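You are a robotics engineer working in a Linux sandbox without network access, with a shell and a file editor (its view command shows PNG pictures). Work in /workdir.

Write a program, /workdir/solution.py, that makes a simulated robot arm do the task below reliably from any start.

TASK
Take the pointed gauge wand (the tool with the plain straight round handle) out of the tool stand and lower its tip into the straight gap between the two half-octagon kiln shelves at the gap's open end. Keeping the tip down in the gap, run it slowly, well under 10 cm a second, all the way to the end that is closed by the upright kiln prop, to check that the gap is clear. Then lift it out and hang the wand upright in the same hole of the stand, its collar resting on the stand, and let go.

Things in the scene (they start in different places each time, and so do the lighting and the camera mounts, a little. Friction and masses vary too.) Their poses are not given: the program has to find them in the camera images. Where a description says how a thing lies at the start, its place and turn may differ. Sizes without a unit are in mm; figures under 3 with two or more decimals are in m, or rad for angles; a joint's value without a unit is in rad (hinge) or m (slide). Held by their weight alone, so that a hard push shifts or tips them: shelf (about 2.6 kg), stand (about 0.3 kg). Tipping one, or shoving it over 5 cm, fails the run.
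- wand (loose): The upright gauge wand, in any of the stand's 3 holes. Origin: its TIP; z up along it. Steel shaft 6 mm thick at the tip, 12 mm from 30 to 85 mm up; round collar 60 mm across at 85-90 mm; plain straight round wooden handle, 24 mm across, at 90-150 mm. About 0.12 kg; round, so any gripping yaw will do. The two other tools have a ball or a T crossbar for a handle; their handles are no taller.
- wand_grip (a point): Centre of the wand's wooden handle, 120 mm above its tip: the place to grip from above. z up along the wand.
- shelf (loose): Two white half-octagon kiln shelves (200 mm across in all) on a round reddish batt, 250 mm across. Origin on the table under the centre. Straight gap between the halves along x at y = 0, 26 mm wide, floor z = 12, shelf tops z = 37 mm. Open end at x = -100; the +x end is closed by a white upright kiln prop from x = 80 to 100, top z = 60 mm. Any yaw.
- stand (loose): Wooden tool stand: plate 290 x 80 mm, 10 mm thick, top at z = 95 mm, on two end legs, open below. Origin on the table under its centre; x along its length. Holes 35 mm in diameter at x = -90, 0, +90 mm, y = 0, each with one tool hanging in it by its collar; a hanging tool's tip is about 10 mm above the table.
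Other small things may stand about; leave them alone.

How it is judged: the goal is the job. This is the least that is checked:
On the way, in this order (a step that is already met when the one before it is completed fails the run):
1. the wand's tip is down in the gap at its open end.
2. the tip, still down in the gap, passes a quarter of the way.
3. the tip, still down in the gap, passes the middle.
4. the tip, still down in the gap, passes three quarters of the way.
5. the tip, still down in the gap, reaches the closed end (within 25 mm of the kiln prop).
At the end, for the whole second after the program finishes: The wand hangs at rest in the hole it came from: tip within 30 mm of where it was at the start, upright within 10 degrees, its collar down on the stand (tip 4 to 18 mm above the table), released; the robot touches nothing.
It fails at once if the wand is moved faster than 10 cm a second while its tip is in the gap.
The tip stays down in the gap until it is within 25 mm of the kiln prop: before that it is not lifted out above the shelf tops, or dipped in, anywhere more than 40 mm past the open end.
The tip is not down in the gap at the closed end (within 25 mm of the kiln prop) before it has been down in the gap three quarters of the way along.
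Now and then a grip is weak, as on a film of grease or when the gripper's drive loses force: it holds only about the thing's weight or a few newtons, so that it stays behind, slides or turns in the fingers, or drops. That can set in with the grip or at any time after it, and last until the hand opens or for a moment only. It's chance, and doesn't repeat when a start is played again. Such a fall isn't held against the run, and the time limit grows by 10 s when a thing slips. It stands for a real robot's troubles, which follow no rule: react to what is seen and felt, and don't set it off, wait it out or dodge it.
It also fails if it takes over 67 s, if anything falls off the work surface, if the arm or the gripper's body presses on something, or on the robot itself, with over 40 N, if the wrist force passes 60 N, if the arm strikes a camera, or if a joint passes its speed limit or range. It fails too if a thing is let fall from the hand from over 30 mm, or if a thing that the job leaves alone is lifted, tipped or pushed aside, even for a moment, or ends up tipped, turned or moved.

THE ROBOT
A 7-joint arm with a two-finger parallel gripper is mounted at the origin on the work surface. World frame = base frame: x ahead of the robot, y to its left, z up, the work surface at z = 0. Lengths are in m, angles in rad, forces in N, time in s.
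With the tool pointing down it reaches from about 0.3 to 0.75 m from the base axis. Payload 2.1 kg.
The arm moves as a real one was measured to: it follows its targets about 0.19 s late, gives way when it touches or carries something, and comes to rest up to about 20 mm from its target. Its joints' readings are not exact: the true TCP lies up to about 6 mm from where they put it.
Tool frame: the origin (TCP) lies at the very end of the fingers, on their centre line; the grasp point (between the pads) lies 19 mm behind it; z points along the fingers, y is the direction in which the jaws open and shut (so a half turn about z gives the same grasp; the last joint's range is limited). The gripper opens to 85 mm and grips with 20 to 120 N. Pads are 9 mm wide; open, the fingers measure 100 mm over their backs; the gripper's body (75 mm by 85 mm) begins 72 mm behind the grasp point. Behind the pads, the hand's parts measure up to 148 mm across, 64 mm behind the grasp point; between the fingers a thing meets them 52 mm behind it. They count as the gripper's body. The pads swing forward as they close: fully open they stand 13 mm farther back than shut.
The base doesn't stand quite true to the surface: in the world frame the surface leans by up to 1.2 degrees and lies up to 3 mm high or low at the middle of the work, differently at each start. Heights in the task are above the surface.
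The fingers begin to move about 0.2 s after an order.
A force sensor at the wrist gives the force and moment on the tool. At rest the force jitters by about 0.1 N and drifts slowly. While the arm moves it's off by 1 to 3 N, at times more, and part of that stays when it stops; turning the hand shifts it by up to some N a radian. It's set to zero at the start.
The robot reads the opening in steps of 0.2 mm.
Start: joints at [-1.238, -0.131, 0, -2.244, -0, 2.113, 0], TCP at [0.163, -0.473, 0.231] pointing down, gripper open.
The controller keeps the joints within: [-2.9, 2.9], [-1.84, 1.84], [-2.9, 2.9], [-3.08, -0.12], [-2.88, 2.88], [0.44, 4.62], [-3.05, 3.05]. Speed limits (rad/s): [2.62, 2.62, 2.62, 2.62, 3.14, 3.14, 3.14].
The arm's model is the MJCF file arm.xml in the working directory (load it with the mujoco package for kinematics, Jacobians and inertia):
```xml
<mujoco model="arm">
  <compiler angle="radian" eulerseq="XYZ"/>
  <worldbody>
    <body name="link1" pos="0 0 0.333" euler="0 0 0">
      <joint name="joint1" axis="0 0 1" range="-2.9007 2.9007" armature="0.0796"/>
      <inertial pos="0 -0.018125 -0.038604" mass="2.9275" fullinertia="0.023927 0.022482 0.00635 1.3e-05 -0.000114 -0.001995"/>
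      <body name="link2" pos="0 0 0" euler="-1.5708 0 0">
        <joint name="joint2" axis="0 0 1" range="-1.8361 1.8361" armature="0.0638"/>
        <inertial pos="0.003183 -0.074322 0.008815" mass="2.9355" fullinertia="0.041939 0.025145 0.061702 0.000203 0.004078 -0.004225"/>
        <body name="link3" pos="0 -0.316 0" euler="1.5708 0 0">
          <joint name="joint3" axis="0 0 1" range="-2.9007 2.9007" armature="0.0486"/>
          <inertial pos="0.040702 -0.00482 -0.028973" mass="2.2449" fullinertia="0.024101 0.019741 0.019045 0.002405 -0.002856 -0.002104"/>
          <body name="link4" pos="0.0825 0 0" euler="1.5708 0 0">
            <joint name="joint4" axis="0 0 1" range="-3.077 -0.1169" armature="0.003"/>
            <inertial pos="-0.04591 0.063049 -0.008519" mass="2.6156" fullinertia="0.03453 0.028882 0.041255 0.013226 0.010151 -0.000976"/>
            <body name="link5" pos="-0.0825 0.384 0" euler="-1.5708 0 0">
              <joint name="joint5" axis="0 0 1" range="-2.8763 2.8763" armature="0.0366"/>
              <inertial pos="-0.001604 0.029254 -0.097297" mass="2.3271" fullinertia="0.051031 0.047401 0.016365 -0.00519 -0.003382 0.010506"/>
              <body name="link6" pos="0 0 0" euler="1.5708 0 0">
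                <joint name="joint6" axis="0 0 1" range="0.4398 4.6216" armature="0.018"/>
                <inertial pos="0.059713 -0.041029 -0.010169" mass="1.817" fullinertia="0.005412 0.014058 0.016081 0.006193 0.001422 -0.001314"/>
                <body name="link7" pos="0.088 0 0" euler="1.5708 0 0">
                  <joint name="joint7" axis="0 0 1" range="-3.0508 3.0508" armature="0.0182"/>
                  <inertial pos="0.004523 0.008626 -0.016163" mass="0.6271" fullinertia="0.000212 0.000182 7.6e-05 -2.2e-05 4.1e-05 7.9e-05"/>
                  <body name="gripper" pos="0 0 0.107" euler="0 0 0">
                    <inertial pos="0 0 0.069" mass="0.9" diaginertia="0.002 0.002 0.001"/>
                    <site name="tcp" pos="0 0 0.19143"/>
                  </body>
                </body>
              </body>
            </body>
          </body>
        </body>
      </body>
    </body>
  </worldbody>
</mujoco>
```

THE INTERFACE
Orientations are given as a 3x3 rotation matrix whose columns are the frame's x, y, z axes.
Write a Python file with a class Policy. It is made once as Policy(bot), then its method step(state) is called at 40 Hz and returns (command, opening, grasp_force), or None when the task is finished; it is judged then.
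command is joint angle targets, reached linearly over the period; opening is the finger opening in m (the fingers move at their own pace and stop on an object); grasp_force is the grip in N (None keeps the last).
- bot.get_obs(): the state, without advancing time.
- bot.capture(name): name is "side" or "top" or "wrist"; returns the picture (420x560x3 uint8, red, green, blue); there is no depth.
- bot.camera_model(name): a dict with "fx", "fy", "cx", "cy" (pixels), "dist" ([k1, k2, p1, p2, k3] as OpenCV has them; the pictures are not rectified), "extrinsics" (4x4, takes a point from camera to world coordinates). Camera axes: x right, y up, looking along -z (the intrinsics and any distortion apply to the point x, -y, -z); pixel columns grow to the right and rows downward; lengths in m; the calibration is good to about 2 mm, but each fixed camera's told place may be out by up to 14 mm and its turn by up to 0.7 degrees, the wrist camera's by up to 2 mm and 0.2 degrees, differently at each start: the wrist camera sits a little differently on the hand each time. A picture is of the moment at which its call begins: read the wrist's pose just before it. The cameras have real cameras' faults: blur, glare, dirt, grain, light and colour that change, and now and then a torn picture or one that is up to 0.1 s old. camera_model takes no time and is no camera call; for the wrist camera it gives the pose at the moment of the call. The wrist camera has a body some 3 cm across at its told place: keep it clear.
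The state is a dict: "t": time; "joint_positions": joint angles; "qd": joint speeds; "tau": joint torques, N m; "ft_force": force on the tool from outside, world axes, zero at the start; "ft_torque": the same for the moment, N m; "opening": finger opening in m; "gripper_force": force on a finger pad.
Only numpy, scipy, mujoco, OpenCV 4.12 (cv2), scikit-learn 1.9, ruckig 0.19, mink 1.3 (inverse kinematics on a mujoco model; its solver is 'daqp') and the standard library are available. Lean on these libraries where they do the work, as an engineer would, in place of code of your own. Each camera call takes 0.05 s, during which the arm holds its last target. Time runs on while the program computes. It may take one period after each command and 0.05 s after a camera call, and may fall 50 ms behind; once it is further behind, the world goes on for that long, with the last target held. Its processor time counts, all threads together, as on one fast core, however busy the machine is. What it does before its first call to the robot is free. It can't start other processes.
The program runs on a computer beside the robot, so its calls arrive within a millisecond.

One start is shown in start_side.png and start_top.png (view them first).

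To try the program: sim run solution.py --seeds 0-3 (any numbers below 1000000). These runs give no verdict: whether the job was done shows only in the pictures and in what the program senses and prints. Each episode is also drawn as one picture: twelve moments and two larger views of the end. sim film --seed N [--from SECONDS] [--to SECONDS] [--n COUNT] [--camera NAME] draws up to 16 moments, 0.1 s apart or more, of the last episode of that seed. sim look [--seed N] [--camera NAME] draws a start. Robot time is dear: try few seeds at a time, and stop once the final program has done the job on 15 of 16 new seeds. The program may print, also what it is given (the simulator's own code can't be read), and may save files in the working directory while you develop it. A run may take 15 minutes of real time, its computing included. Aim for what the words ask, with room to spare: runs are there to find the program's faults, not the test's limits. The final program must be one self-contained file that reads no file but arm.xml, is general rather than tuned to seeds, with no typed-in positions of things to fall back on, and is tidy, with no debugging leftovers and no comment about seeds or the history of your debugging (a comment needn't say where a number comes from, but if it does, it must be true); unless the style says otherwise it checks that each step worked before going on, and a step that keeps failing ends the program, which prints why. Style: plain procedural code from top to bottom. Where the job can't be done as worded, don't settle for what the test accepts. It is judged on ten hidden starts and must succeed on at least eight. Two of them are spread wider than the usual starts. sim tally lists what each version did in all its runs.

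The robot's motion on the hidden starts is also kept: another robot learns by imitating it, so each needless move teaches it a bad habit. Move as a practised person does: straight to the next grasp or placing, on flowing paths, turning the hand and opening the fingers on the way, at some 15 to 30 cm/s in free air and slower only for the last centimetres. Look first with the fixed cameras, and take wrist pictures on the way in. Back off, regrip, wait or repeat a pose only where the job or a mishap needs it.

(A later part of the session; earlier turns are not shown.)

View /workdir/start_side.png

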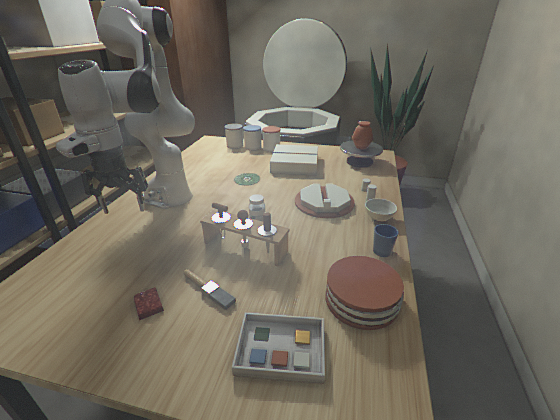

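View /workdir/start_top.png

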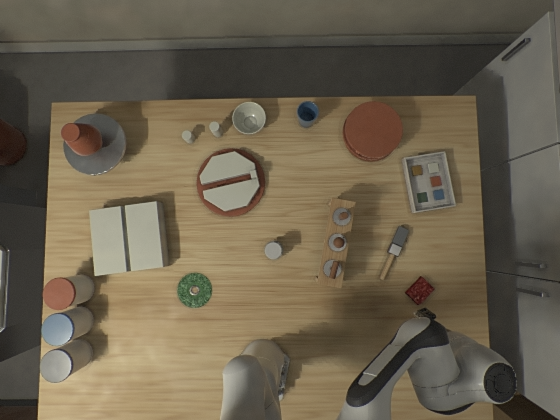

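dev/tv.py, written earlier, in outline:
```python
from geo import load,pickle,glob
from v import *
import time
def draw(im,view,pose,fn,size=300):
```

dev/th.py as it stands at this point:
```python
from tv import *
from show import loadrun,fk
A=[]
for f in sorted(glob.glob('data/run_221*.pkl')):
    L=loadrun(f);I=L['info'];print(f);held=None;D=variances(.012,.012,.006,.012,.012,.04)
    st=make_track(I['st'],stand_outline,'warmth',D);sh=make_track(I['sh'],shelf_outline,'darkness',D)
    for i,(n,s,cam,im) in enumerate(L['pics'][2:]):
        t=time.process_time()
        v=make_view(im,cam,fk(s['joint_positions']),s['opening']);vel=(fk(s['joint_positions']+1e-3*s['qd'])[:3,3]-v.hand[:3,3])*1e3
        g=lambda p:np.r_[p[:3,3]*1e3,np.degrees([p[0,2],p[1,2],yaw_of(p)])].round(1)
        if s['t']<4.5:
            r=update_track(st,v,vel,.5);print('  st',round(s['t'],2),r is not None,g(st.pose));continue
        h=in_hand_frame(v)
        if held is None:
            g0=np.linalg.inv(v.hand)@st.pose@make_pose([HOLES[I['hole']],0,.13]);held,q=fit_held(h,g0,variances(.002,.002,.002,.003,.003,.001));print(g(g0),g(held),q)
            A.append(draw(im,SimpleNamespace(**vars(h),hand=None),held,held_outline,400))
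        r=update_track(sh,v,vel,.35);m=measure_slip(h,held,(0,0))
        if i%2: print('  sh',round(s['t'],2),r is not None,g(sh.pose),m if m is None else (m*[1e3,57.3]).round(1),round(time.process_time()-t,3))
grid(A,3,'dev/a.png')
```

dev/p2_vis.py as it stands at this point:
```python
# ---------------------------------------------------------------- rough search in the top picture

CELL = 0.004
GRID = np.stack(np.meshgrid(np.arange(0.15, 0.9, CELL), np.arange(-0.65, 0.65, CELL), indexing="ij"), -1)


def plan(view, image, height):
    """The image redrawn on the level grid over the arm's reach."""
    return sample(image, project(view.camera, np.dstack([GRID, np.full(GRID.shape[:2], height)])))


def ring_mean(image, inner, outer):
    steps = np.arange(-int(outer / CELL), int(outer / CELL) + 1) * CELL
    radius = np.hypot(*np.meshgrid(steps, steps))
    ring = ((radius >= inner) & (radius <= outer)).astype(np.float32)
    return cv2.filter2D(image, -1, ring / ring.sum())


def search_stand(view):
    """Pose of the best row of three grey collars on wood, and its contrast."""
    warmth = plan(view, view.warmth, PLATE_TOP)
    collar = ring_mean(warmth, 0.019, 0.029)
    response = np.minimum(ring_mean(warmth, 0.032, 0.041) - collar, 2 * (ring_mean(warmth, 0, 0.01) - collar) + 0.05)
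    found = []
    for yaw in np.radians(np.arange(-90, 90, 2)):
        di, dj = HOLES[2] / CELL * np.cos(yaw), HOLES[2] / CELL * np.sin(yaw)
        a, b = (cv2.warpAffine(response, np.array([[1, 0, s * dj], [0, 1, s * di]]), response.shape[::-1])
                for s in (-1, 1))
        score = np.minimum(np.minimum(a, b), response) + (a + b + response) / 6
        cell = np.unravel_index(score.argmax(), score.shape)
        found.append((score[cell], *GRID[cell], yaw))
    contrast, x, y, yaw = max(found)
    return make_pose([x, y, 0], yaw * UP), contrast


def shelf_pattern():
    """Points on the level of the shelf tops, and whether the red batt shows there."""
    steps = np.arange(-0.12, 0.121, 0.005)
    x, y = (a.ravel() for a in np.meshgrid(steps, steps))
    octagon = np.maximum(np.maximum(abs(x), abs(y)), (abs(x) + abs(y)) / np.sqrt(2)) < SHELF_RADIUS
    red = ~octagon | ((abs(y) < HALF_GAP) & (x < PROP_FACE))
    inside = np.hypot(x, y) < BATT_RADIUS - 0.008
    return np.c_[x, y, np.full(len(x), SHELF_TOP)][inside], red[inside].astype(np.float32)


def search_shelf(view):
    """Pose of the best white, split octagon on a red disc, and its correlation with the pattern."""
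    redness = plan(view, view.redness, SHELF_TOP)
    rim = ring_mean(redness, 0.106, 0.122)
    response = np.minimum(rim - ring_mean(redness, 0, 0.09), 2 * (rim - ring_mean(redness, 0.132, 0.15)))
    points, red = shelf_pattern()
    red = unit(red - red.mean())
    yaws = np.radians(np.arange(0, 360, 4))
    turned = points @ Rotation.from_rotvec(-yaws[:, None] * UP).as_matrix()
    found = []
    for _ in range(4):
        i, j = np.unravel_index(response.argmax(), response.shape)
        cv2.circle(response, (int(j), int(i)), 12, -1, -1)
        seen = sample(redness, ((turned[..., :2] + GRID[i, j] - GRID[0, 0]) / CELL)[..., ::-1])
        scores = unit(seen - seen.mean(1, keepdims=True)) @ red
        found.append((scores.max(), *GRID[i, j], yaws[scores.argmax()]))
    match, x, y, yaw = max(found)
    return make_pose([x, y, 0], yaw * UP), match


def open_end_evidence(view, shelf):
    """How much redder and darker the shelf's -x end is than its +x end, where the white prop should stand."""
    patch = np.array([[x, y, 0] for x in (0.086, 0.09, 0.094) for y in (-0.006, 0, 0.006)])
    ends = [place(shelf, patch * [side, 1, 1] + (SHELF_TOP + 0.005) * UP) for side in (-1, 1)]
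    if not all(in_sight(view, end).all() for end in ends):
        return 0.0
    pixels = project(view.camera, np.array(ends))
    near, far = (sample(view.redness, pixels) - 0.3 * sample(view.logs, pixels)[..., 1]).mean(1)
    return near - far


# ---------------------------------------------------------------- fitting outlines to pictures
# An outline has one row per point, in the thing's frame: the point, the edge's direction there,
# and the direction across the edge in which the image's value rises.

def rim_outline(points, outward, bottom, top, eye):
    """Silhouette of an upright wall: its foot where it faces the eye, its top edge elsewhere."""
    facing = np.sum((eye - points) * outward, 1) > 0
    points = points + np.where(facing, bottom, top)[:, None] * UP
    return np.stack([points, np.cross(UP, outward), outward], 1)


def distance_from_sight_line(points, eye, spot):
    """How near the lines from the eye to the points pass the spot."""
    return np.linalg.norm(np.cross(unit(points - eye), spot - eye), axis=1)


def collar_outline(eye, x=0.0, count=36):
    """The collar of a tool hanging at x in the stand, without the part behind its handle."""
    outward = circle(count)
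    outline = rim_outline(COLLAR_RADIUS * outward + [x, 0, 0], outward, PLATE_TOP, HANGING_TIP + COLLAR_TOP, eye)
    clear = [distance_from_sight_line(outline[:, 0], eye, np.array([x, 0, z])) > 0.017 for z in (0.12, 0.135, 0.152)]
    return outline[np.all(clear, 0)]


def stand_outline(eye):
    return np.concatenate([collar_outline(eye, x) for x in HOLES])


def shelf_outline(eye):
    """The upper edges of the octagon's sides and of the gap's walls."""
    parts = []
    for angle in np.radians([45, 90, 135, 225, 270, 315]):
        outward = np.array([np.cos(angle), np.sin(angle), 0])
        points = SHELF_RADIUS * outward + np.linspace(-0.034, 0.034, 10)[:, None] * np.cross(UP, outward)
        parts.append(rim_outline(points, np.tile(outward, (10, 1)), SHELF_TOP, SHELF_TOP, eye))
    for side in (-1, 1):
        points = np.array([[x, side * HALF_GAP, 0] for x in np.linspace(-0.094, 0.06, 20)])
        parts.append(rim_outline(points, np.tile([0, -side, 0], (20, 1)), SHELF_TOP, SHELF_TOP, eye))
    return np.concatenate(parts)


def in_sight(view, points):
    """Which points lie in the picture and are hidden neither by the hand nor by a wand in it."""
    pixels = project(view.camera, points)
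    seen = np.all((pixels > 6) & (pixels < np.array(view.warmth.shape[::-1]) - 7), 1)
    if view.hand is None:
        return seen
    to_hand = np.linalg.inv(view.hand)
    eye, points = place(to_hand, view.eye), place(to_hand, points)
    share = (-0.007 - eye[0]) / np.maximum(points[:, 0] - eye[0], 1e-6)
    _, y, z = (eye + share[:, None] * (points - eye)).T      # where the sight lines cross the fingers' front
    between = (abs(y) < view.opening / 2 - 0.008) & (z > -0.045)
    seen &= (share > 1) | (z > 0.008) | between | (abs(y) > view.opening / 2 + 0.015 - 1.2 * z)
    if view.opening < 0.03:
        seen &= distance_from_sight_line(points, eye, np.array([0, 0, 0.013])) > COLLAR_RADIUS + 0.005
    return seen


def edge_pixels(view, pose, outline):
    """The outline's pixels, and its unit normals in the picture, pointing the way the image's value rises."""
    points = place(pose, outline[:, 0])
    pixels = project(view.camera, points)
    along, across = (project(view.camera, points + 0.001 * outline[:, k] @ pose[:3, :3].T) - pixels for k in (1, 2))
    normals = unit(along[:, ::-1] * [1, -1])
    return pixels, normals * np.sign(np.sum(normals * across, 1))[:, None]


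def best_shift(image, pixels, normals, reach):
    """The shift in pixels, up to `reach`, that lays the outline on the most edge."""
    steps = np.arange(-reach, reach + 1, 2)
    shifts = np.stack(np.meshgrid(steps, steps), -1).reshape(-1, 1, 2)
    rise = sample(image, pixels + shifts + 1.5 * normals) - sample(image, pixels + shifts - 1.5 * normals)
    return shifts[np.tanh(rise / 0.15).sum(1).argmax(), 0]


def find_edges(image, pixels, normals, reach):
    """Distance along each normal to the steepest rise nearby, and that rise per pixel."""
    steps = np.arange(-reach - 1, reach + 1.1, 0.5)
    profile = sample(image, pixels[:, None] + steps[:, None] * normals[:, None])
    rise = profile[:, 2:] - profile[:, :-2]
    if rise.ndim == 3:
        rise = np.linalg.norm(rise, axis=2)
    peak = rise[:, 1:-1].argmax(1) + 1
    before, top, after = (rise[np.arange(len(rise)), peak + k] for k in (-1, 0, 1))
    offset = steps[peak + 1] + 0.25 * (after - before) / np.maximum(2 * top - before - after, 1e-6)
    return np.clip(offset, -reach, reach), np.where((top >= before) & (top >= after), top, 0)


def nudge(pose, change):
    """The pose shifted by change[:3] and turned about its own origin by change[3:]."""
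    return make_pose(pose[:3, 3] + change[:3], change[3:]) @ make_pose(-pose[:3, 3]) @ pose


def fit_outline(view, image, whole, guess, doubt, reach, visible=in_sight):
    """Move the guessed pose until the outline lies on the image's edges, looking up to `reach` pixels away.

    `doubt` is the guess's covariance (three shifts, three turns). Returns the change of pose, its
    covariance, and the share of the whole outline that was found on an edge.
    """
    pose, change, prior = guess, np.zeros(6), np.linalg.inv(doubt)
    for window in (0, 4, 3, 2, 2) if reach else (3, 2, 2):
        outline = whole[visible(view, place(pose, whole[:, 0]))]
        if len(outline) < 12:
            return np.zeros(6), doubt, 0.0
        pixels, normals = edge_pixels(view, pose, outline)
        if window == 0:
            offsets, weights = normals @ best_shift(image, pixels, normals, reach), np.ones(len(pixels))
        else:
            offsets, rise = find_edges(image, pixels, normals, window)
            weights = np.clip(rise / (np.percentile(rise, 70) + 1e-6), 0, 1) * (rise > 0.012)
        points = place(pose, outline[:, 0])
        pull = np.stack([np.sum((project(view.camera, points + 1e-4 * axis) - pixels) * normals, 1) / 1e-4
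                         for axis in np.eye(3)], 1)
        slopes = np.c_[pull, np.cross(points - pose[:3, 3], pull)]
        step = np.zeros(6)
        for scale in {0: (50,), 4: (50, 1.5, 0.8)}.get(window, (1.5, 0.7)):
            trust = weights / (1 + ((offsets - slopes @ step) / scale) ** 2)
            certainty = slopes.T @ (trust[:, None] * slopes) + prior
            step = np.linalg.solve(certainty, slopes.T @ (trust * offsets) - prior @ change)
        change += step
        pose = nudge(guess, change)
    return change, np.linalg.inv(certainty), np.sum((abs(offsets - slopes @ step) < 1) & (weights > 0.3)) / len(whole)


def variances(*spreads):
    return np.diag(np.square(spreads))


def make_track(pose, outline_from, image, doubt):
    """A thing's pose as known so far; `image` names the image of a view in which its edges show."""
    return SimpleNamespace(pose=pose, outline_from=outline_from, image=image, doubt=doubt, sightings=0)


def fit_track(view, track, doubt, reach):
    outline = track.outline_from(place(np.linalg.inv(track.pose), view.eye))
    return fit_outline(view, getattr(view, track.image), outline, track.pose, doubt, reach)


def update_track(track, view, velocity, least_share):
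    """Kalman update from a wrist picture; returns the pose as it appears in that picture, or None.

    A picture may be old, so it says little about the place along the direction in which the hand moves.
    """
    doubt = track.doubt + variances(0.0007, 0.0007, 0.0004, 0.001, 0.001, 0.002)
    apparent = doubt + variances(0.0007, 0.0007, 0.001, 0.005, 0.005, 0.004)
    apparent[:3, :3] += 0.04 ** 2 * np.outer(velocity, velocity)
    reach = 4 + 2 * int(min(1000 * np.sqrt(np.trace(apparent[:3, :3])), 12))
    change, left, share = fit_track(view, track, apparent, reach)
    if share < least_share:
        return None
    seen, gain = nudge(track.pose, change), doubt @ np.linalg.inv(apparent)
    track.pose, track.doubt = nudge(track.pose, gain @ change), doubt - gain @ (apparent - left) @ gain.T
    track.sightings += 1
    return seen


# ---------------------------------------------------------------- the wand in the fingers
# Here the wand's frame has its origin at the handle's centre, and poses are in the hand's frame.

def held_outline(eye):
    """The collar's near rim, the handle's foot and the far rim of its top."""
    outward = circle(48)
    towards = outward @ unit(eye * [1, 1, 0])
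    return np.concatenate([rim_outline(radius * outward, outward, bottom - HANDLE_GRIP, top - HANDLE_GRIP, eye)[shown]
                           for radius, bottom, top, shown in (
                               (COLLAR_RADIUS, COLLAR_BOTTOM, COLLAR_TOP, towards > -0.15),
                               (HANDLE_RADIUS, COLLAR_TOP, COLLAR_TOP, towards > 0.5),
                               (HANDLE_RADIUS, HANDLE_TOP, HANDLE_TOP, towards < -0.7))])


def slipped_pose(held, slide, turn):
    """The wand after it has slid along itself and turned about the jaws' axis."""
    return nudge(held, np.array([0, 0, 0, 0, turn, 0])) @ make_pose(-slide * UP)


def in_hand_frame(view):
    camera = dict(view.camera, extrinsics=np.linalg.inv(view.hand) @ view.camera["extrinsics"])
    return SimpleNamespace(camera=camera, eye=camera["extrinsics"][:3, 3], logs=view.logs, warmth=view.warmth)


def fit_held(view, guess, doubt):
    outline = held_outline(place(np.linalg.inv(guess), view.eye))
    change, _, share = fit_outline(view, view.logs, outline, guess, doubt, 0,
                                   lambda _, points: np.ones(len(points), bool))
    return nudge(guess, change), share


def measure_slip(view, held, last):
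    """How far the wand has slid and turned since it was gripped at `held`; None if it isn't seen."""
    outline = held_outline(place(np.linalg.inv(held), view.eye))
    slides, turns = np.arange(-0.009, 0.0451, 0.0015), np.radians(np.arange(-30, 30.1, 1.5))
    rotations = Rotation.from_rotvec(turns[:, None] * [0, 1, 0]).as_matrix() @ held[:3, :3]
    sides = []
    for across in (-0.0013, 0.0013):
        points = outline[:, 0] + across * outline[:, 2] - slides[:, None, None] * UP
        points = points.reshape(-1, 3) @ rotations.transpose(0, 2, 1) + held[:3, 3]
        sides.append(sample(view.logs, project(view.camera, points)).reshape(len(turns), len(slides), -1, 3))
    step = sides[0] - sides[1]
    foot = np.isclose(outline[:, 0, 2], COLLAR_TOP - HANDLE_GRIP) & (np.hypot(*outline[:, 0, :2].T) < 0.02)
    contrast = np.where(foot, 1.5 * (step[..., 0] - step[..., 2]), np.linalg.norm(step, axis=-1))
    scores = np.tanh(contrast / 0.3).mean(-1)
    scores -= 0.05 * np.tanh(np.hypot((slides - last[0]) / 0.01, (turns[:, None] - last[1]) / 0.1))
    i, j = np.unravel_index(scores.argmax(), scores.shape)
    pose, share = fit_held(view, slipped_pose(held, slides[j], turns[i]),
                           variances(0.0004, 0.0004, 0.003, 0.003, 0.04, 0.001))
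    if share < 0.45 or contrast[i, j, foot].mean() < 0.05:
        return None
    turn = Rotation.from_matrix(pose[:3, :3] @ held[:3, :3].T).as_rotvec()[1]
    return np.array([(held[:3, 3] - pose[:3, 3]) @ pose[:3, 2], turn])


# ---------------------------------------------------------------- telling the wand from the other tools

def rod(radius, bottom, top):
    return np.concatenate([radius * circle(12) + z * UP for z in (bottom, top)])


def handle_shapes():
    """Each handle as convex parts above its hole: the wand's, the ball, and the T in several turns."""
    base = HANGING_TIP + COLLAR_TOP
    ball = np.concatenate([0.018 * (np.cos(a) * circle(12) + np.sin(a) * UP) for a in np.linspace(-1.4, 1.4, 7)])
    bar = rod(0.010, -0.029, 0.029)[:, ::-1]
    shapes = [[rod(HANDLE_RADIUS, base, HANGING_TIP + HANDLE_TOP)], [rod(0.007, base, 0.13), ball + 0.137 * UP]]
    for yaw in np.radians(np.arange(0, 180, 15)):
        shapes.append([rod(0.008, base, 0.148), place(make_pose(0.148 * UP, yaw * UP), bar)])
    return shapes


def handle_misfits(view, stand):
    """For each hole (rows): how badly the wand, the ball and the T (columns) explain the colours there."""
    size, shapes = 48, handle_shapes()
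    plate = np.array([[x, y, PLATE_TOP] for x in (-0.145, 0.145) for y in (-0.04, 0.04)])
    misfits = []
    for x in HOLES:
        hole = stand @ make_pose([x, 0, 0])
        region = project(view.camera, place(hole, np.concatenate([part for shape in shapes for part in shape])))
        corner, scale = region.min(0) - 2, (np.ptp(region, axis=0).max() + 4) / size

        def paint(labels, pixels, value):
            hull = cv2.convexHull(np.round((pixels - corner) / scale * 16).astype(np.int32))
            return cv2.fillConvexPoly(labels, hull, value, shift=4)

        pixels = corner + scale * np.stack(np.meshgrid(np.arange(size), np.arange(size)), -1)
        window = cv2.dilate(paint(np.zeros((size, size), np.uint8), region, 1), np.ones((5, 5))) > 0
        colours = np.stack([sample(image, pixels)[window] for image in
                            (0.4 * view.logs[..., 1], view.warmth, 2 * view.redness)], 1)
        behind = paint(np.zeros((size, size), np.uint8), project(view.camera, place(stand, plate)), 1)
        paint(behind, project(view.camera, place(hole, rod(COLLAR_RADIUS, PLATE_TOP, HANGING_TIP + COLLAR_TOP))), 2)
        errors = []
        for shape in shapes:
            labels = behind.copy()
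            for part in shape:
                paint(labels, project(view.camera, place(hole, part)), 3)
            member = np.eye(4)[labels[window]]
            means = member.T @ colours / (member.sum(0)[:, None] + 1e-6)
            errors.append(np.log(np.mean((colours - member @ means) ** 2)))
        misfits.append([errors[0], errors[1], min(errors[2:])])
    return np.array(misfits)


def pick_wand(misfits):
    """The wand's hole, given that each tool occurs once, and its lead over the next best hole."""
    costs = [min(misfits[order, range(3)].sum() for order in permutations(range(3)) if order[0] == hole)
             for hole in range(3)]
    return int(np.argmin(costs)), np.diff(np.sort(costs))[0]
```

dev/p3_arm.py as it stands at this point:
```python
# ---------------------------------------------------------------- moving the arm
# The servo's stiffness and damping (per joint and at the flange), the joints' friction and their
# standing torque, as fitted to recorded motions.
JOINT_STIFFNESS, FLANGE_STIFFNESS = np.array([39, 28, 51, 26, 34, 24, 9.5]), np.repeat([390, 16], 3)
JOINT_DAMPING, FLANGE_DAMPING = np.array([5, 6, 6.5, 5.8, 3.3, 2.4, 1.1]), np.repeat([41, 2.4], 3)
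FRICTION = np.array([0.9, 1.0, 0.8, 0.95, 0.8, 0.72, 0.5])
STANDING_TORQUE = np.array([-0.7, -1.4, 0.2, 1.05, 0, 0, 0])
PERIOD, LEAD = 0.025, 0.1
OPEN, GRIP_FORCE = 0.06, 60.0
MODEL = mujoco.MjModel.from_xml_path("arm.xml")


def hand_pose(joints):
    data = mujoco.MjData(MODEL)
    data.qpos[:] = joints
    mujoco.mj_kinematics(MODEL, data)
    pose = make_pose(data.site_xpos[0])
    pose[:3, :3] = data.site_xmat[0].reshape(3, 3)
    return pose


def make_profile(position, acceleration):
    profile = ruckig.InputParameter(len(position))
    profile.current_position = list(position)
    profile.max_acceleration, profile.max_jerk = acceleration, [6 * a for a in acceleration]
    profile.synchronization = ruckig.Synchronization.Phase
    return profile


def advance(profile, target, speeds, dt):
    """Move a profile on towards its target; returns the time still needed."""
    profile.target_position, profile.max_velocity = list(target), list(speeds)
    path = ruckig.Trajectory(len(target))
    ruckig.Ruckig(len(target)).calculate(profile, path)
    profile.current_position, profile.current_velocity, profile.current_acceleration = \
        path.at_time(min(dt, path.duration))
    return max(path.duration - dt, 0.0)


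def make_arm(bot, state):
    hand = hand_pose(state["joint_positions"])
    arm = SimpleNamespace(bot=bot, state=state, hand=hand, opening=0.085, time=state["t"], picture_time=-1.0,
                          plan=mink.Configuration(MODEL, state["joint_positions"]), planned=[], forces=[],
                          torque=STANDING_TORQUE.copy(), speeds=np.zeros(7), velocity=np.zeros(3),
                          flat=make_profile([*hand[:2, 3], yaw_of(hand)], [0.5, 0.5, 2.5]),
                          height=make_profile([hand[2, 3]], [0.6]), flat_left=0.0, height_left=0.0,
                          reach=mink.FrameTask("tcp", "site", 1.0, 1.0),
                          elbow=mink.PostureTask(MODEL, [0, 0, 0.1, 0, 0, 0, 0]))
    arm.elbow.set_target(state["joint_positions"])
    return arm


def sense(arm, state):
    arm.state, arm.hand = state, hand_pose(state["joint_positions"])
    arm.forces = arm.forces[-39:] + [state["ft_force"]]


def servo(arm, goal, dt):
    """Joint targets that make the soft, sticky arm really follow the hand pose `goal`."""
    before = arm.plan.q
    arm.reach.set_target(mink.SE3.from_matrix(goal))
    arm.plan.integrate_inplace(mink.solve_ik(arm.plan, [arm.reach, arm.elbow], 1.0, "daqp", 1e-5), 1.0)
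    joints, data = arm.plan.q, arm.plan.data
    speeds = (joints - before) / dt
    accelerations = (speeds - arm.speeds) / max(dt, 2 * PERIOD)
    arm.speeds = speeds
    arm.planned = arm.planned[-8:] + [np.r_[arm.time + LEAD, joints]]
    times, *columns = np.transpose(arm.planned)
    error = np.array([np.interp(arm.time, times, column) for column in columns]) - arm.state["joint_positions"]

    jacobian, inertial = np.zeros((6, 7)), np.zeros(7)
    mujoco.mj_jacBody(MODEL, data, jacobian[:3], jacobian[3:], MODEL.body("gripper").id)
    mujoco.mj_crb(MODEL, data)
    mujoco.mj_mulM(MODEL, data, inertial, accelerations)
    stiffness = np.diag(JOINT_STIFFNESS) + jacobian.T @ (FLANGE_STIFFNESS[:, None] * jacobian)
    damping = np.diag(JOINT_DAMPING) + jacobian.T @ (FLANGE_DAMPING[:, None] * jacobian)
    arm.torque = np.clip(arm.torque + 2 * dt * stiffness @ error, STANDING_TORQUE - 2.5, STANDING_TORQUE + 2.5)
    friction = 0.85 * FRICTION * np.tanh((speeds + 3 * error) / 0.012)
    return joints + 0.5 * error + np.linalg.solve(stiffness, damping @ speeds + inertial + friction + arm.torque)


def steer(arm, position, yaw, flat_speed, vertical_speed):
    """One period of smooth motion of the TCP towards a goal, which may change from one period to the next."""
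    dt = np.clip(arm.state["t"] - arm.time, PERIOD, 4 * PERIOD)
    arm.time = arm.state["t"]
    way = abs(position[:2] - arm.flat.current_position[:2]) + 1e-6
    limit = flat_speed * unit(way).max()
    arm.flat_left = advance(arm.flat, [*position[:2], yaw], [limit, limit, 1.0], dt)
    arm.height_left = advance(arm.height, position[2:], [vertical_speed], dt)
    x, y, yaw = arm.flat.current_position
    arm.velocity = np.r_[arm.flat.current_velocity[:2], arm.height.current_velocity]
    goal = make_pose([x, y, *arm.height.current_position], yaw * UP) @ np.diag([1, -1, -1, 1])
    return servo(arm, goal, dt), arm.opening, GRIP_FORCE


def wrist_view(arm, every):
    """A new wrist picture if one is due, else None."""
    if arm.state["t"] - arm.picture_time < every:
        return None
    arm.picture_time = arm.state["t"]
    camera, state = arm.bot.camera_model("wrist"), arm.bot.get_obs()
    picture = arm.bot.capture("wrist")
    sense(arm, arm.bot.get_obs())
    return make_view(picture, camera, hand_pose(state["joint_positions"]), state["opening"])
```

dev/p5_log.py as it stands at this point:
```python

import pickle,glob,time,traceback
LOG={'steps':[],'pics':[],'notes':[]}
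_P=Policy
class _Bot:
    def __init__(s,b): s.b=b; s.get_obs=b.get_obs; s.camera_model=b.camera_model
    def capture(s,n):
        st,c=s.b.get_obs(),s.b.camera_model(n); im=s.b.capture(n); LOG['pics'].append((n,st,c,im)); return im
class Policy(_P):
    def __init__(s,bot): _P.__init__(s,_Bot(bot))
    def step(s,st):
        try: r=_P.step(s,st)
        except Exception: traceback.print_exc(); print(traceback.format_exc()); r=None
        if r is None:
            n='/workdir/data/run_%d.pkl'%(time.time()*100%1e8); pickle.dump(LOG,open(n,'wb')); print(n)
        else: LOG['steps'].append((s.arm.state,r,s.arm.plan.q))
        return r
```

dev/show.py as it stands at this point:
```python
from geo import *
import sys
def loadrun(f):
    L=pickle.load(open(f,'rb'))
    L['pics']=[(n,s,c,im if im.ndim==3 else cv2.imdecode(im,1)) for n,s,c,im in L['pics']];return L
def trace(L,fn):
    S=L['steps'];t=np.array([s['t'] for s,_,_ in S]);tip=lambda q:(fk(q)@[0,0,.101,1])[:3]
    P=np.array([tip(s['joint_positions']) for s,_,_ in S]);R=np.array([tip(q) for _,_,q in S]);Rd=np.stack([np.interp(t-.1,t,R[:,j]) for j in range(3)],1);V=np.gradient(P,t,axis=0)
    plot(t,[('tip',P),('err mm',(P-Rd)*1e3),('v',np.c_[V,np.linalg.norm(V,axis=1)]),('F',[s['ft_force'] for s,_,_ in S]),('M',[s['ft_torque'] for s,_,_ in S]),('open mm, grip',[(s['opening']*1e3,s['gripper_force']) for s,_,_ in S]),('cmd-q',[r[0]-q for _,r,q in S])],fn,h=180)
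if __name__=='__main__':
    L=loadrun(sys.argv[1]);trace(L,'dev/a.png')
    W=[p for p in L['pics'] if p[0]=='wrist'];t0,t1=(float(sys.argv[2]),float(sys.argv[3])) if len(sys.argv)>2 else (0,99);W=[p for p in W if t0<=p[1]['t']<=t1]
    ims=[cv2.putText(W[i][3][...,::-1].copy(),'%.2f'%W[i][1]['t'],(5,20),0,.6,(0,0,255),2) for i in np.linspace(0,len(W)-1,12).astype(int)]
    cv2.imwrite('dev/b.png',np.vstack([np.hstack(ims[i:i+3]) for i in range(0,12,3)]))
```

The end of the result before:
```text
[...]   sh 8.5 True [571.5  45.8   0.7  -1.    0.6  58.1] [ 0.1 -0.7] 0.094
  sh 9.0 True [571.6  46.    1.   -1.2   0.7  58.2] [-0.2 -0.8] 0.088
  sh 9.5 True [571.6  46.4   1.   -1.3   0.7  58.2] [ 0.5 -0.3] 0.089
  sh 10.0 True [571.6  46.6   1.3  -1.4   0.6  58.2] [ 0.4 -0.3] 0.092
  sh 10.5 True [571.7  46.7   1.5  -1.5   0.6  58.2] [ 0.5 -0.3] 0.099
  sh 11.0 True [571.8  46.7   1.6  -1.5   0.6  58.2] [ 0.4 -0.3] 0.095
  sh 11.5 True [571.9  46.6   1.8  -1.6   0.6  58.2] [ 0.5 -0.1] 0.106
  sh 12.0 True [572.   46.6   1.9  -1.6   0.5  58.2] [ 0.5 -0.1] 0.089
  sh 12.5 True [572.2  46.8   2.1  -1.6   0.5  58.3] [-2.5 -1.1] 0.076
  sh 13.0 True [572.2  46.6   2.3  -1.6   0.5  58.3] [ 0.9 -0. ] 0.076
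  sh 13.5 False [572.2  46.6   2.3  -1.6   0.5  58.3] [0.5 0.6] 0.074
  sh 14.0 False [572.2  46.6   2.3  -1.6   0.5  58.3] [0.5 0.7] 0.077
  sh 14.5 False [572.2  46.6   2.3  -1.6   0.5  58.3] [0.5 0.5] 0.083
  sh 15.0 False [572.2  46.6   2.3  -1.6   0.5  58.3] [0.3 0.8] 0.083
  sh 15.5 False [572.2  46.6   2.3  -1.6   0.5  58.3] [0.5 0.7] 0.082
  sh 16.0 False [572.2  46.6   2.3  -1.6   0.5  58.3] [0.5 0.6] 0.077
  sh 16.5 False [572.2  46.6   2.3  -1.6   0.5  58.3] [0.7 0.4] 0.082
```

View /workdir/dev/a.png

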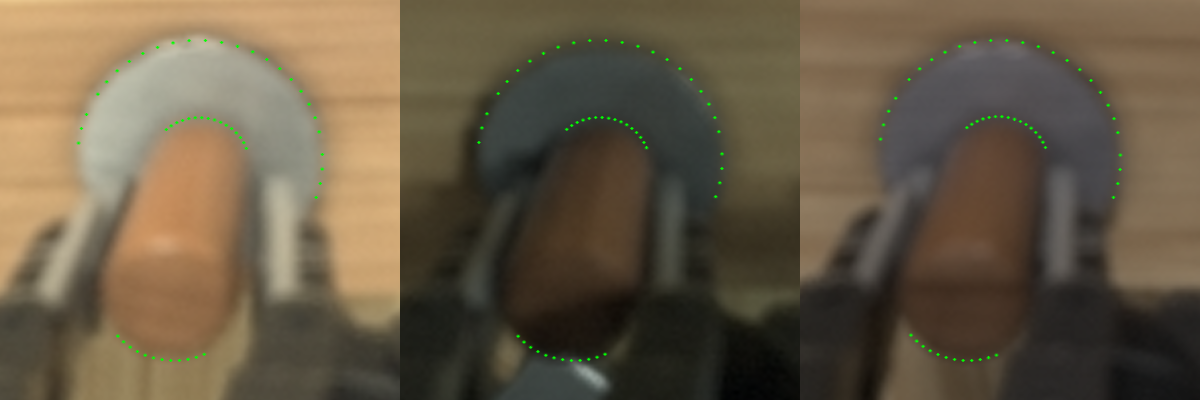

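```bash
cd /workdir; cat > dev/th2.py <<'E'
from tv import *
from show import loadrun,fk
for f in sorted(glob.glob('data/run_221*.pkl')):
    L=loadrun(f);R=[];held=make_pose([0,0,-.018])@np.diag([1,-1,-1,1])
    for i,(n,s,cam,im) in enumerate(L['pics'][2:]):
        if s['t']<4.5: continue
        h=in_hand_frame(make_view(im,cam,fk(s['joint_positions']),s['opening']))
        o=held_outline(place(np.linalg.inv(held),h.eye));z=o[:,0,2];r=np.hypot(*o[:,0,:2].T);col=r>.02;foot=~col&(z<0);top=z>0
        ch,_,q=fit_outline(h,h.logs,o[col],held,variances(.003,.003,.0005,.001,.001,.001),0,lambda _,p:np.ones(len(p),bool))
        px,nn=edge_pixels(h,nudge(held,ch),o);a,_=find_edges(h.logs,px,nn,4);b,rb=find_edges(-h.warmth,px,nn,4)
        px0,nn=edge_pixels(h,held,o);c,_=find_edges(-h.warmth,px0,nn,6);e,_=find_edges(h.logs,px0,nn,6)
        R.append([*ch[:2]*1e3,np.median(a[foot]),np.median(b[foot]),np.median(a[top]),np.median(c[foot]),np.median(e[top]),np.median(rb[foot])])
    R=np.array(R);print(R.mean(0),R.std(0),np.ptp(R,axis=0),sep='\n')
E
OMP_NUM_THREADS=1 python dev/th2.py
```

```text
[-1.642 -1.421 -0.557 -0.918 -2.392  0.895 -4.4    0.086]
[0.657 0.262 0.542 0.489 1.204 0.206 1.626 0.002]
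[2.913 1.406 2.223 1.982 4.244 1.106 7.634 0.01 ]
[-2.071  1.062 -1.413 -2.701 -0.577 -0.959 -2.37   0.079]
[0.459 0.28  0.466 0.489 0.493 0.168 0.209 0.008]
[1.652 1.237 1.8   1.766 2.005 0.723 0.973 0.03 ]
[-1.263 -1.308 -1.031 -2.271  0.907 -1.016 -0.465  0.088]
[0.302 0.143 0.359 0.246 0.635 0.134 0.833 0.002]
[1.28  0.736 2.025 1.185 3.237 0.615 4.426 0.007]
```

```bash
cd /workdir; python - <<'E'
s=open('dev/p2_vis.py').read()
s=s.replace('''    """The upper edges of the octagon's sides and of the gap's walls."""''','''    """The upper edges of the gap's walls and of those sides of the octagon that face away from the eye."""''')
s=s.replace('''        parts.append(rim_outline(points, np.tile(outward, (10, 1)), SHELF_TOP, SHELF_TOP, eye))
''','''        if eye @ outward < SHELF_RADIUS + 0.02:
            parts.append(rim_outline(points, np.tile(outward, (10, 1)), SHELF_TOP, SHELF_TOP, eye))
''')
s=s.replace("0.0004, 0.001, 0.001, 0.002)","0.0004, 0.0005, 0.0005, 0.002)").replace("0.001, 0.005, 0.005, 0.004)","0.001, 0.01, 0.01, 0.004)")
s=s.replace("(HANDLE_RADIUS, COLLAR_TOP, COLLAR_TOP, towards > 0.5)","(HANDLE_RADIUS - 0.001, COLLAR_TOP, COLLAR_TOP, towards > 0.5)")
s=s.replace('''def slipped_pose''','''def is_foot(outline):
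    return (outline[:, 0, 2] < 0) & (np.hypot(*outline[:, 0, :2].T) < HANDLE_RADIUS)


def foot_shift(view, held):
    """How many pixels from its expected place the wooden handle meets the grey collar; infinite if not seen."""
    outline = held_outline(place(np.linalg.inv(held), view.eye))
    offsets, rise = find_edges(-view.warmth, *edge_pixels(view, held, outline[is_foot(outline)]), 5)
    return np.median(offsets) if np.median(rise) > 0.025 else np.inf


def slipped_pose''')
s=s.replace("    foot = np.isclose(outline[:, 0, 2], COLLAR_TOP - HANDLE_GRIP) & (np.hypot(*outline[:, 0, :2].T) < 0.02)\n","    foot = is_foot(outline)\n")
s=s.replace("np.arange(-0.009, 0.0451, 0.0015), np.radians(np.arange(-30, 30.1, 1.5))","np.arange(-0.009, 0.043, 0.003), np.radians(np.arange(-30, 31, 2))")
open('dev/p2_vis.py','w').write(s)

s=open('dev/p3_arm.py').read()
a=s.index('def advance');b=s.index('def make_arm')
s=s[:a]+'''def advance(profile, target, speeds, dt):
    """Move a profile on towards its target; returns the time still needed."""
    profile.target_position, profile.max_velocity = np.round(target, 5).tolist(), list(speeds)
    path = ruckig.Trajectory(len(target))
    for synchronization in (ruckig.Synchronization.Phase, ruckig.Synchronization.No):
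        profile.synchronization = synchronization
        try:
            ruckig.Ruckig(len(target)).calculate(profile, path)
        except ruckig.RuckigError:      # tiny remainders can't always be synchronised
            continue
        state = np.round(path.at_time(min(dt, path.duration)), 11).tolist()
        profile.current_position, profile.current_velocity, profile.current_acceleration = state
        return max(path.duration - dt, 0.0)
    raise Stop("no smooth path to the next goal could be computed")


'''+s[b:]
s=s.replace("    profile.synchronization = ruckig.Synchronization.Phase\n    return profile","    return profile")
s=s.replace("yaw_of(hand)], [0.5, 0.5, 2.5])","yaw_of(hand), 0.0], [0.5, 0.5, 2.5, 2.0])")
s=s.replace("opening=0.085, time","opening=OPEN, force=GRIP_FORCE, yaw=yaw_of(hand), time")
a=s.index('def steer');b=s.index('def wrist_view')
s=s[:a]+'''def pointing_down(position, yaw, lean=0.0):
    """A hand pose pointing down, then leaned about the jaws' axis."""
    return make_pose(position, yaw * UP) @ np.diag([1, -1, -1, 1]) @ make_pose([0, 0, 0], [0, lean, 0])


def planned_hand(arm):
    x, y, yaw, lean = arm.flat.current_position
    return pointing_down([x, y, *arm.height.current_position], yaw, lean)


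def steer(arm, position, flat_speed, vertical_speed, lean=0.0):
    """One period of smooth motion of the TCP towards a goal, which may change from one period to the next."""
    dt = np.clip(arm.state["t"] - arm.time, PERIOD, 4 * PERIOD)
    arm.time = arm.state["t"]
    limit = flat_speed * unit(abs(position[:2] - arm.flat.current_position[:2]) + 1e-6).max()
    arm.flat_left = advance(arm.flat, [*position[:2], arm.yaw, lean], [limit, limit, 1.0, 0.7], dt)
    arm.height_left = advance(arm.height, position[2:], [vertical_speed], dt)
    arm.velocity = np.r_[arm.flat.current_velocity[:2], arm.height.current_velocity]
    return servo(arm, planned_hand(arm), dt), arm.opening, arm.force


def hold(arm, seconds, until=lambda: False):
    """Keep the hand where it is."""
    position, lean, end = planned_hand(arm)[:3, 3], arm.flat.current_position[3], arm.state["t"] + seconds
    while arm.state["t"] < end and not until():
        yield steer(arm, position, 0.1, 0.1, lean)


def resting_force(arm):
    return np.median(arm.forces, 0)


def push(arm, resting):
    """The force on the tool beyond what it read before the present move."""
    return np.median(arm.forces[-3:], 0) - resting


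'''+s[b:]
open('dev/p3_arm.py','w').write(s)
E
cat > dev/p4_job.py <<'E'
# ---------------------------------------------------------------- the steps of the job

PAD_DEPTH = 0.018                                        # the grasp point behind the TCP, at the handle's width
GRIP_HEIGHT = HANGING_TIP + HANDLE_GRIP - PAD_DEPTH      # of the TCP, on a hanging wand
HOVER_HEIGHT = HANGING_TIP + HANDLE_TOP + 0.035          # of the TCP, clear of all handles
RUN_START, RUN_END, RUN_HEIGHT = -0.090, PROP_FACE - 0.012, GAP_FLOOR + 0.010
TRAVEL_SPEED, VERTICAL_SPEED, GAP_SPEED = 0.26, 0.18, 0.04
TRIES = 4


class Dropped(Exception):
    """The wand has left the fingers."""


def fixed_view(arm, name):
    return make_view(arm.bot.capture(name), arm.bot.camera_model(name))


def survey(arm):
    """Find the stand, the wand's hole and the shelf with the fixed cameras."""
    on_table = variances(0.02, 0.02, 1e-4, 1e-4, 1e-4, 0.1)
    doubt = variances(0.012, 0.012, 0.005, 0.008, 0.008, 0.04)
    for _ in range(TRIES):
        top, side = fixed_view(arm, "top"), fixed_view(arm, "side")
        (stand_pose, contrast), (shelf_pose, match) = search_stand(top), search_shelf(top)
        stand = make_track(stand_pose, stand_outline, "warmth", doubt)
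        shelf = make_track(shelf_pose, shelf_outline, "darkness", doubt)
        shares = []
        for track in (stand, shelf):
            change, _, share = fit_track(top, track, on_table, 2)
            track.pose = nudge(track.pose, change)
            shares.append(share)
        misfits = handle_misfits(top, stand.pose)
        change, _, share = fit_track(side, stand, variances(0.02, 0.02, 0.02, 0.01, 0.01, 0.02), 14)
        if share > 0.6:
            misfits += handle_misfits(side, nudge(stand.pose, change))
        if contrast > 0.1 and match > 0.55 and min(shares) > 0.4:
            scene = SimpleNamespace(stand=stand, shelf=shelf, misfits=misfits, hole=HOLES[pick_wand(misfits)[0]],
                                    open_end=0.0, gap_checked=False)
            weigh_open_end(scene, top)
            sense(arm, arm.bot.get_obs())
            return scene
    raise Stop("the top camera does not show both the stand and the shelf")


def weigh_open_end(scene, view):
    """Add a view's evidence on which end of the gap is open, and turn the shelf's frame round if need be."""
    scene.open_end += open_end_evidence(view, scene.shelf.pose)
    if scene.open_end < 0:
        scene.open_end, scene.shelf.pose = -scene.open_end, scene.shelf.pose @ make_pose([0, 0, 0], np.pi * UP)


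def reach_for_wand(arm, scene, track, hole):
    """Bring the open fingers round the hanging wand's handle, correcting the aim from wrist pictures.

    `track` is the stand, with `hole` None while the pictures may still overturn the choice of tool,
    or the wand's own collar, with `hole` 0.
    """
    arm.opening = OPEN
    lowering, sightings, deadline = planned_hand(arm)[2, 3] < HOVER_HEIGHT - 0.03, track.sightings, arm.state["t"] + 8
    resting = resting_force(arm)
    while arm.state["t"] < deadline:
        view = wrist_view(arm, 0.25) if arm.hand[2, 3] > track.pose[2, 3] + GRIP_HEIGHT + 0.03 else None
        seen = update_track(track, view, arm.velocity, 0.4) if view else None
        if seen is not None and hole is None and not lowering:
            scene.misfits += handle_misfits(view, seen)
            scene.hole = HOLES[pick_wand(scene.misfits)[0]]
        goal = place(track.pose, [scene.hole if hole is None else hole, 0, GRIP_HEIGHT])
        if not lowering:
            goal[2] += HOVER_HEIGHT - GRIP_HEIGHT
            resting = resting_force(arm)
        near = arm.hand[2, 3] < goal[2] + 0.035
        yield steer(arm, goal, TRAVEL_SPEED, (0.06 if near else 0.13) if lowering else 0.04)
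        if not lowering:
            lowering = arm.flat_left < 0.3 and track.sightings >= sightings + 2
        elif push(arm, resting)[2] > 8:
            return False
        elif arm.height_left < 0.05 and np.linalg.norm((arm.hand[:3, 3] - goal)[:2]) < 0.002:
            return True
    return False


def close_on_wand(arm, wand_pose):
    """Close the fingers on the handle of the wand at `wand_pose`; returns the grip, or None if it missed."""
    arm.opening = 0.0
    yield from hold(arm, 1.2, lambda: arm.state["gripper_force"] > 15 and arm.state["opening"] < 0.04)
    yield from hold(arm, 0.05)
    if abs(arm.state["opening"] - 2 * HANDLE_RADIUS) > 0.005:
        return None
    guess = pointing_down(place(np.linalg.inv(arm.hand) @ wand_pose, HANDLE_GRIP * UP), 0.0)
    for _ in range(TRIES):
        view = in_hand_frame(wrist_view(arm, 0))
        held, _ = fit_held(view, guess, variances(0.0002, 0.002, 1e-4, 1e-4, 1e-4, 1e-4))
        foot = foot_shift(view, held)
        if np.isfinite(foot):
            return SimpleNamespace(held=held, foot=foot, slip=np.zeros(2), slipped=False)
        yield from hold(arm, PERIOD)
    return None


def watch_grip(arm, grip, every=0.3):
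    """Keep track of the wand in the fingers; returns the wrist picture if one was taken."""
    if arm.state["opening"] < HANDLE_RADIUS:
        raise Dropped
    view = wrist_view(arm, 0.15 if grip.slipped else every)
    if view:
        close_up = in_hand_frame(view)
        if grip.slipped or abs(foot_shift(close_up, grip.held) - grip.foot) > 1.5:
            slip = measure_slip(close_up, grip.held, grip.slip)
            if slip is not None and (grip.slipped or abs(slip[0]) > 0.003 or abs(slip[1]) > 0.04):
                if not grip.slipped:
                    print(f"{arm.state['t']:.1f} s: the wand slips in the fingers")
                if abs(slip[0] - grip.slip[0]) > 0.002 or abs(slip[1] - grip.slip[1]) > 0.035:
                    grip.slip = slip
                grip.slipped, arm.force = True, 2 * GRIP_FORCE
    return view


def tip_in_hand(grip):
    return place(slipped_pose(grip.held, *grip.slip), -HANDLE_GRIP * UP)


def planned_tip(arm, grip):
    return place(planned_hand(arm), tip_in_hand(grip))


def steer_tip(arm, grip, tip, flat_speed, vertical_speed):
    """One period of motion of the wand's tip towards a goal, with the wand upright."""
    lean = -grip.slip[1]
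    return steer(arm, tip - place(pointing_down([0, 0, 0], arm.yaw, lean), tip_in_hand(grip)),
                 flat_speed, vertical_speed, lean)


def passing_height(scene, start, end):
    """How high the tip must be on the way: above the stand, and above the other handles if it passes near them."""
    way = place(np.linalg.inv(scene.stand.pose), np.linspace(start, end, 60))
    clearance = min(np.hypot(way[:, 0] - x, way[:, 1]).min() for x in HOLES if x != scene.hole)
    return scene.stand.pose[2, 3] + (PLATE_TOP + 0.04 if clearance > 0.06 else HANGING_TIP + HANDLE_TOP + 0.025)


def carry_to_gap(arm, scene, grip):
    """Draw the wand out of its hole and lower its tip into the gap's open end; False if that has to be given up."""
    shelf, start = scene.shelf, planned_tip(arm, grip)
    cruise = passing_height(scene, start, place(shelf.pose, [RUN_START, 0, 0]))
    sightings, deadline, resting = shelf.sightings, arm.state["t"] + 10, resting_force(arm)
    out = lowering = entering = False
    while arm.state["t"] < deadline:
        view = watch_grip(arm, grip, 0.25)
        if grip.slipped and not entering:
            return False
        if view and not grip.slipped and update_track(shelf, view, arm.velocity, 0.35) is not None and not lowering:
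            weigh_open_end(scene, view)
        tip, goal = planned_tip(arm, grip), place(shelf.pose, [RUN_START, 0, RUN_HEIGHT])
        height, off = tip[2] - shelf.pose[2, 3], np.linalg.norm((place(arm.hand, tip_in_hand(grip)) - goal)[:2])
        out = out or tip[2] > scene.stand.pose[2, 3] + PLATE_TOP
        entering = entering or (lowering and height < SHELF_TOP + 0.04 and off < 0.004
                                and shelf.sightings >= sightings + 2)
        if not out:
            goal[:2] = start[:2]
        if not entering:
            goal[2] = goal[2] + 0.03 if lowering else cruise
        slow = lowering and height < SHELF_TOP + 0.04
        yield steer_tip(arm, grip, goal, TRAVEL_SPEED, GAP_SPEED if slow else 0.14 if lowering else VERTICAL_SPEED)
        if not lowering:
            lowering, resting = out and arm.flat_left < 0.45, resting_force(arm)
        elif slow and push(arm, resting)[2] > 5:
            print("the tip touched down outside the gap")
            return False
        elif entering and arm.height_left < 0.08:
            return True
    print("the gap's open end could not be made out")
    return False


def run_along_gap(arm, scene, grip):
    """Run the tip to the kiln prop; False if something stops it on the way."""
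    to_shelf, resting = np.linalg.inv(scene.shelf.pose), resting_force(arm)
    while True:
        watch_grip(arm, grip)
        yield steer_tip(arm, grip, place(scene.shelf.pose, [RUN_END, 0, RUN_HEIGHT]), GAP_SPEED, GAP_SPEED / 2)
        reached = place(to_shelf @ arm.hand, tip_in_hand(grip))[0]
        if np.linalg.norm(push(arm, resting)) > 7:
            return reached > RUN_END - 0.008
        if arm.flat_left == 0 and reached > RUN_END - 0.003:
            return True


def hang_up(arm, scene, grip):
    """Lift the wand from wherever it is and lower it into its hole until the collar rests on the stand."""
    seat, start = place(scene.stand.pose, [scene.hole, 0, HANGING_TIP]), planned_tip(arm, grip)
    cruise, mouth = passing_height(scene, start, seat), seat[2] - HANGING_TIP + PLATE_TOP
    in_hole = np.linalg.norm((start - seat)[:2]) < 0.015
    out = lowering = entering = in_hole
    resting, deadline = resting_force(arm), arm.state["t"] + 12
    while arm.state["t"] < deadline:
        watch_grip(arm, grip)
        tip, goal = planned_tip(arm, grip), seat - 0.002 * UP
        from_stand = abs(place(np.linalg.inv(scene.stand.pose), tip)[1])
        out = out or tip[2] > (mouth if from_stand < 0.12 else mouth - 0.02)
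        entering = entering or (lowering and np.linalg.norm((place(arm.hand, tip_in_hand(grip)) - seat)[:2]) < 0.006)
        if not out:
            goal[:2] = start[:2]
        if not entering:
            goal[2] = mouth + 0.015 if lowering else cruise
        slow = tip[2] < seat[2] + 0.035 if lowering else tip[2] < scene.shelf.pose[2, 3] + SHELF_TOP + 0.008
        yield steer_tip(arm, grip, goal, TRAVEL_SPEED, GAP_SPEED if slow else 0.13 if lowering else VERTICAL_SPEED)
        if not lowering:
            lowering, resting = out and arm.flat_left < 0.35, resting_force(arm)
        elif push(arm, resting)[2] > (3.5 if slow else 6):
            return tip[2] < seat[2] + 0.015
        elif entering and arm.height_left == 0:
            return True
    return False


def let_go(arm):
    arm.opening = OPEN
    yield from hold(arm, 1.0, lambda: arm.state["opening"] > 0.04)
    arm.force = GRIP_FORCE


def rise_clear(arm, scene):
    """Raise the open hand above the handles."""
    goal = np.r_[planned_hand(arm)[:2, 3], scene.stand.pose[2, 3] + HOVER_HEIGHT]
    while True:
        yield steer(arm, goal, 0.1, VERTICAL_SPEED)
        if arm.height_left == 0:
            return


def collar_track(scene):
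    return make_track(scene.stand.pose @ make_pose([scene.hole, 0, 0]), collar_outline, "warmth",
                      variances(0.005, 0.005, 1e-4, 1e-4, 1e-4, 1e-4))


def hangs_in_hole(arm, scene):
    """Whether the wrist camera sees the wand's collar lying over its hole."""
    for _ in range(3):
        track = collar_track(scene)
        change, _, share = fit_track(wrist_view(arm, 0), track, track.doubt, 10)
        if share > 0.5 and np.linalg.norm(change[:2]) < 0.015:
            return True
        yield from hold(arm, 0.1)
    return False


def do_job(arm):
    scene = survey(arm)
    across = scene.stand.pose[:3, 1]
    away = -across * np.sign(across @ (scene.shelf.pose - scene.stand.pose)[:3, 3])
    arm.yaw = np.arctan2(away[1], away[0])      # the wrist camera's side of the hand leads towards the shelf
    track, hole = scene.stand, None
    for _ in range(TRIES):
        grip = None
        if (yield from reach_for_wand(arm, scene, track, hole)):
            grip = yield from close_on_wand(arm, track.pose @ make_pose([scene.hole if hole is None else hole, 0, HANGING_TIP]))
        if grip:
            try:
                if (yield from carry_to_gap(arm, scene, grip)):
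                    scene.gap_checked = yield from run_along_gap(arm, scene, grip)
                    print('gap',scene.gap_checked,arm.state['t'])
                print('hang',(yield from hang_up(arm, scene, grip)))
            except Dropped:
                print('dropped',arm.state['t'])
        yield from let_go(arm)
        yield from rise_clear(arm, scene)
        if not (yield from hangs_in_hole(arm, scene)):
            raise Stop('not in hole')
        if scene.gap_checked:
            print('done')
            return
        track, hole = collar_track(scene), 0.0


class Policy:
    def __init__(self, bot):
        self.arm = make_arm(bot, bot.get_obs())
        self.job = do_job(self.arm)

    def step(self, state):
        sense(self.arm, state)
        try:
            return next(self.job, None)
        except Stop as reason:
            print(f"Stopped: {reason}")
            return None
E
sed -i "s/LOG\['pics'\].append((n,st,c,im)); return im/LOG['pics'].append((n,st,c,im)); return im/; s/except Exception: traceback.print_exc(); print/except Exception: print/" dev/p5_log.py
python - <<'E'
s=open('/workdir/dev/p5_log.py').read()
s=s.replace("            n='/workdir/data","            LOG['pics']=[(a,b,c,cv2.imencode('.jpg',d,[1,97,cv2.IMWRITE_JPEG_SAMPLING_FACTOR,cv2.IMWRITE_JPEG_SAMPLING_FACTOR_444])[1]) for a,b,c,d in LOG['pics']]\n            n='/workdir/data")
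s+='''
_sv=survey
def survey(arm):
    LOG['scene']=sc=_sv(arm); LOG['info']=dict(st=sc.stand.pose,sh=sc.shelf.pose,hole=sc.hole); return sc
_cw=close_on_wand
def close_on_wand(arm,p):
    g=yield from _cw(arm,p); LOG.setdefault('grips',[]).append((arm.state['t'],g)); sc=LOG['scene']
    print('grip t=%.1f'%arm.state['t'],g and ((g.held[:3,3]*1e3).round(1),round(float(g.foot),1)),arm.state['opening'],'sight',sc.stand.sightings,'lead %.1f'%pick_wand(sc.misfits)[1],sc.hole==LOG['info']['hole']); return g
'''
open('/workdir/dev/p5_log.py','w').write(s)
E
sed -i "s/im if im.ndim==3 else/im if im.ndim==3 else/" dev/show.py
cat > dev/build.sh <<'E'
cd /workdir; cat dev/p1_head.py dev/p2_vis.py dev/p3_arm.py dev/p4_job.py > solution.py; cat solution.py dev/p5_log.py > dev/try.py; cp solution.py dev/v.py
E
sh dev/build.sh; time sim run dev/try.py --seeds 4-7
```

```text
seed 4: ran (19.89 s, 0.14 s of it while the program computed)
  peaks (forces smoothed over 0.04 s; joint_speed as a share of its limit): {'wrist_N': 7.87, 'joint_speed': 0.26}
  printed:
    grip t=3.9 (array([ -1.2,  -0.7, -16.7]), -0.4) 0.022192 sight 11 lead 3.3 True
    gap True 12.7667
    hang True
    done
    /workdir/data/run_22224791.pkl
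seed 5: ran (20.09 s, 0.17 s of it while the program computed)
  peaks (forces smoothed over 0.04 s; joint_speed as a share of its limit): {'wrist_N': 7.13, 'joint_speed': 0.38}
  printed:
    grip t=3.2 (array([ -1.1,  -1.9, -17.1]), 0.5) 0.022344000000000003 sight 8 lead 2.9 True
    gap True 12.3583
    hang True
    done
    /workdir/data/run_22224208.pkl
seed 6: ran (19.2 s, 0.17 s of it while the program computed)
  peaks (forces smoothed over 0.04 s; joint_speed as a share of its limit): {'wrist_N': 6.32, 'joint_speed': 0.37}
  printed:
    grip t=4.0 (array([ -0.6,  -0.5, -16. ]), -0.8) 0.022192 sight 8 lead 2.1 True
    gap True 12.1917
    hang True
    done
    /workdir/data/run_22224237.pkl
seed 7: ran (19.74 s, 0.14 s of it while the program computed)
  peaks (forces smoothed over 0.04 s; joint_speed as a share of its limit): {'wrist_N': 7.54, 'joint_speed': 0.24}
  printed:
    grip t=3.3 (array([ -1.9,  -0.5, -16.4]), -1.5) 0.022192 sight 10 lead 2.4 True
    gap True 12.3833
    hang True
    done
    /workdir/data/run_22224327.pkl
seed 4 drawn, picture: /workdir/pics/film_34_4.png
seed 5 drawn, picture: /workdir/pics/film_34_5.png
seed 6 drawn, picture: /workdir/pics/film_34_6.png
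seed 7 drawn, picture: /workdir/pics/film_34_7.png
4 run

real	4m19.227s
user	0m0.068s
sys	0m0.027s
```

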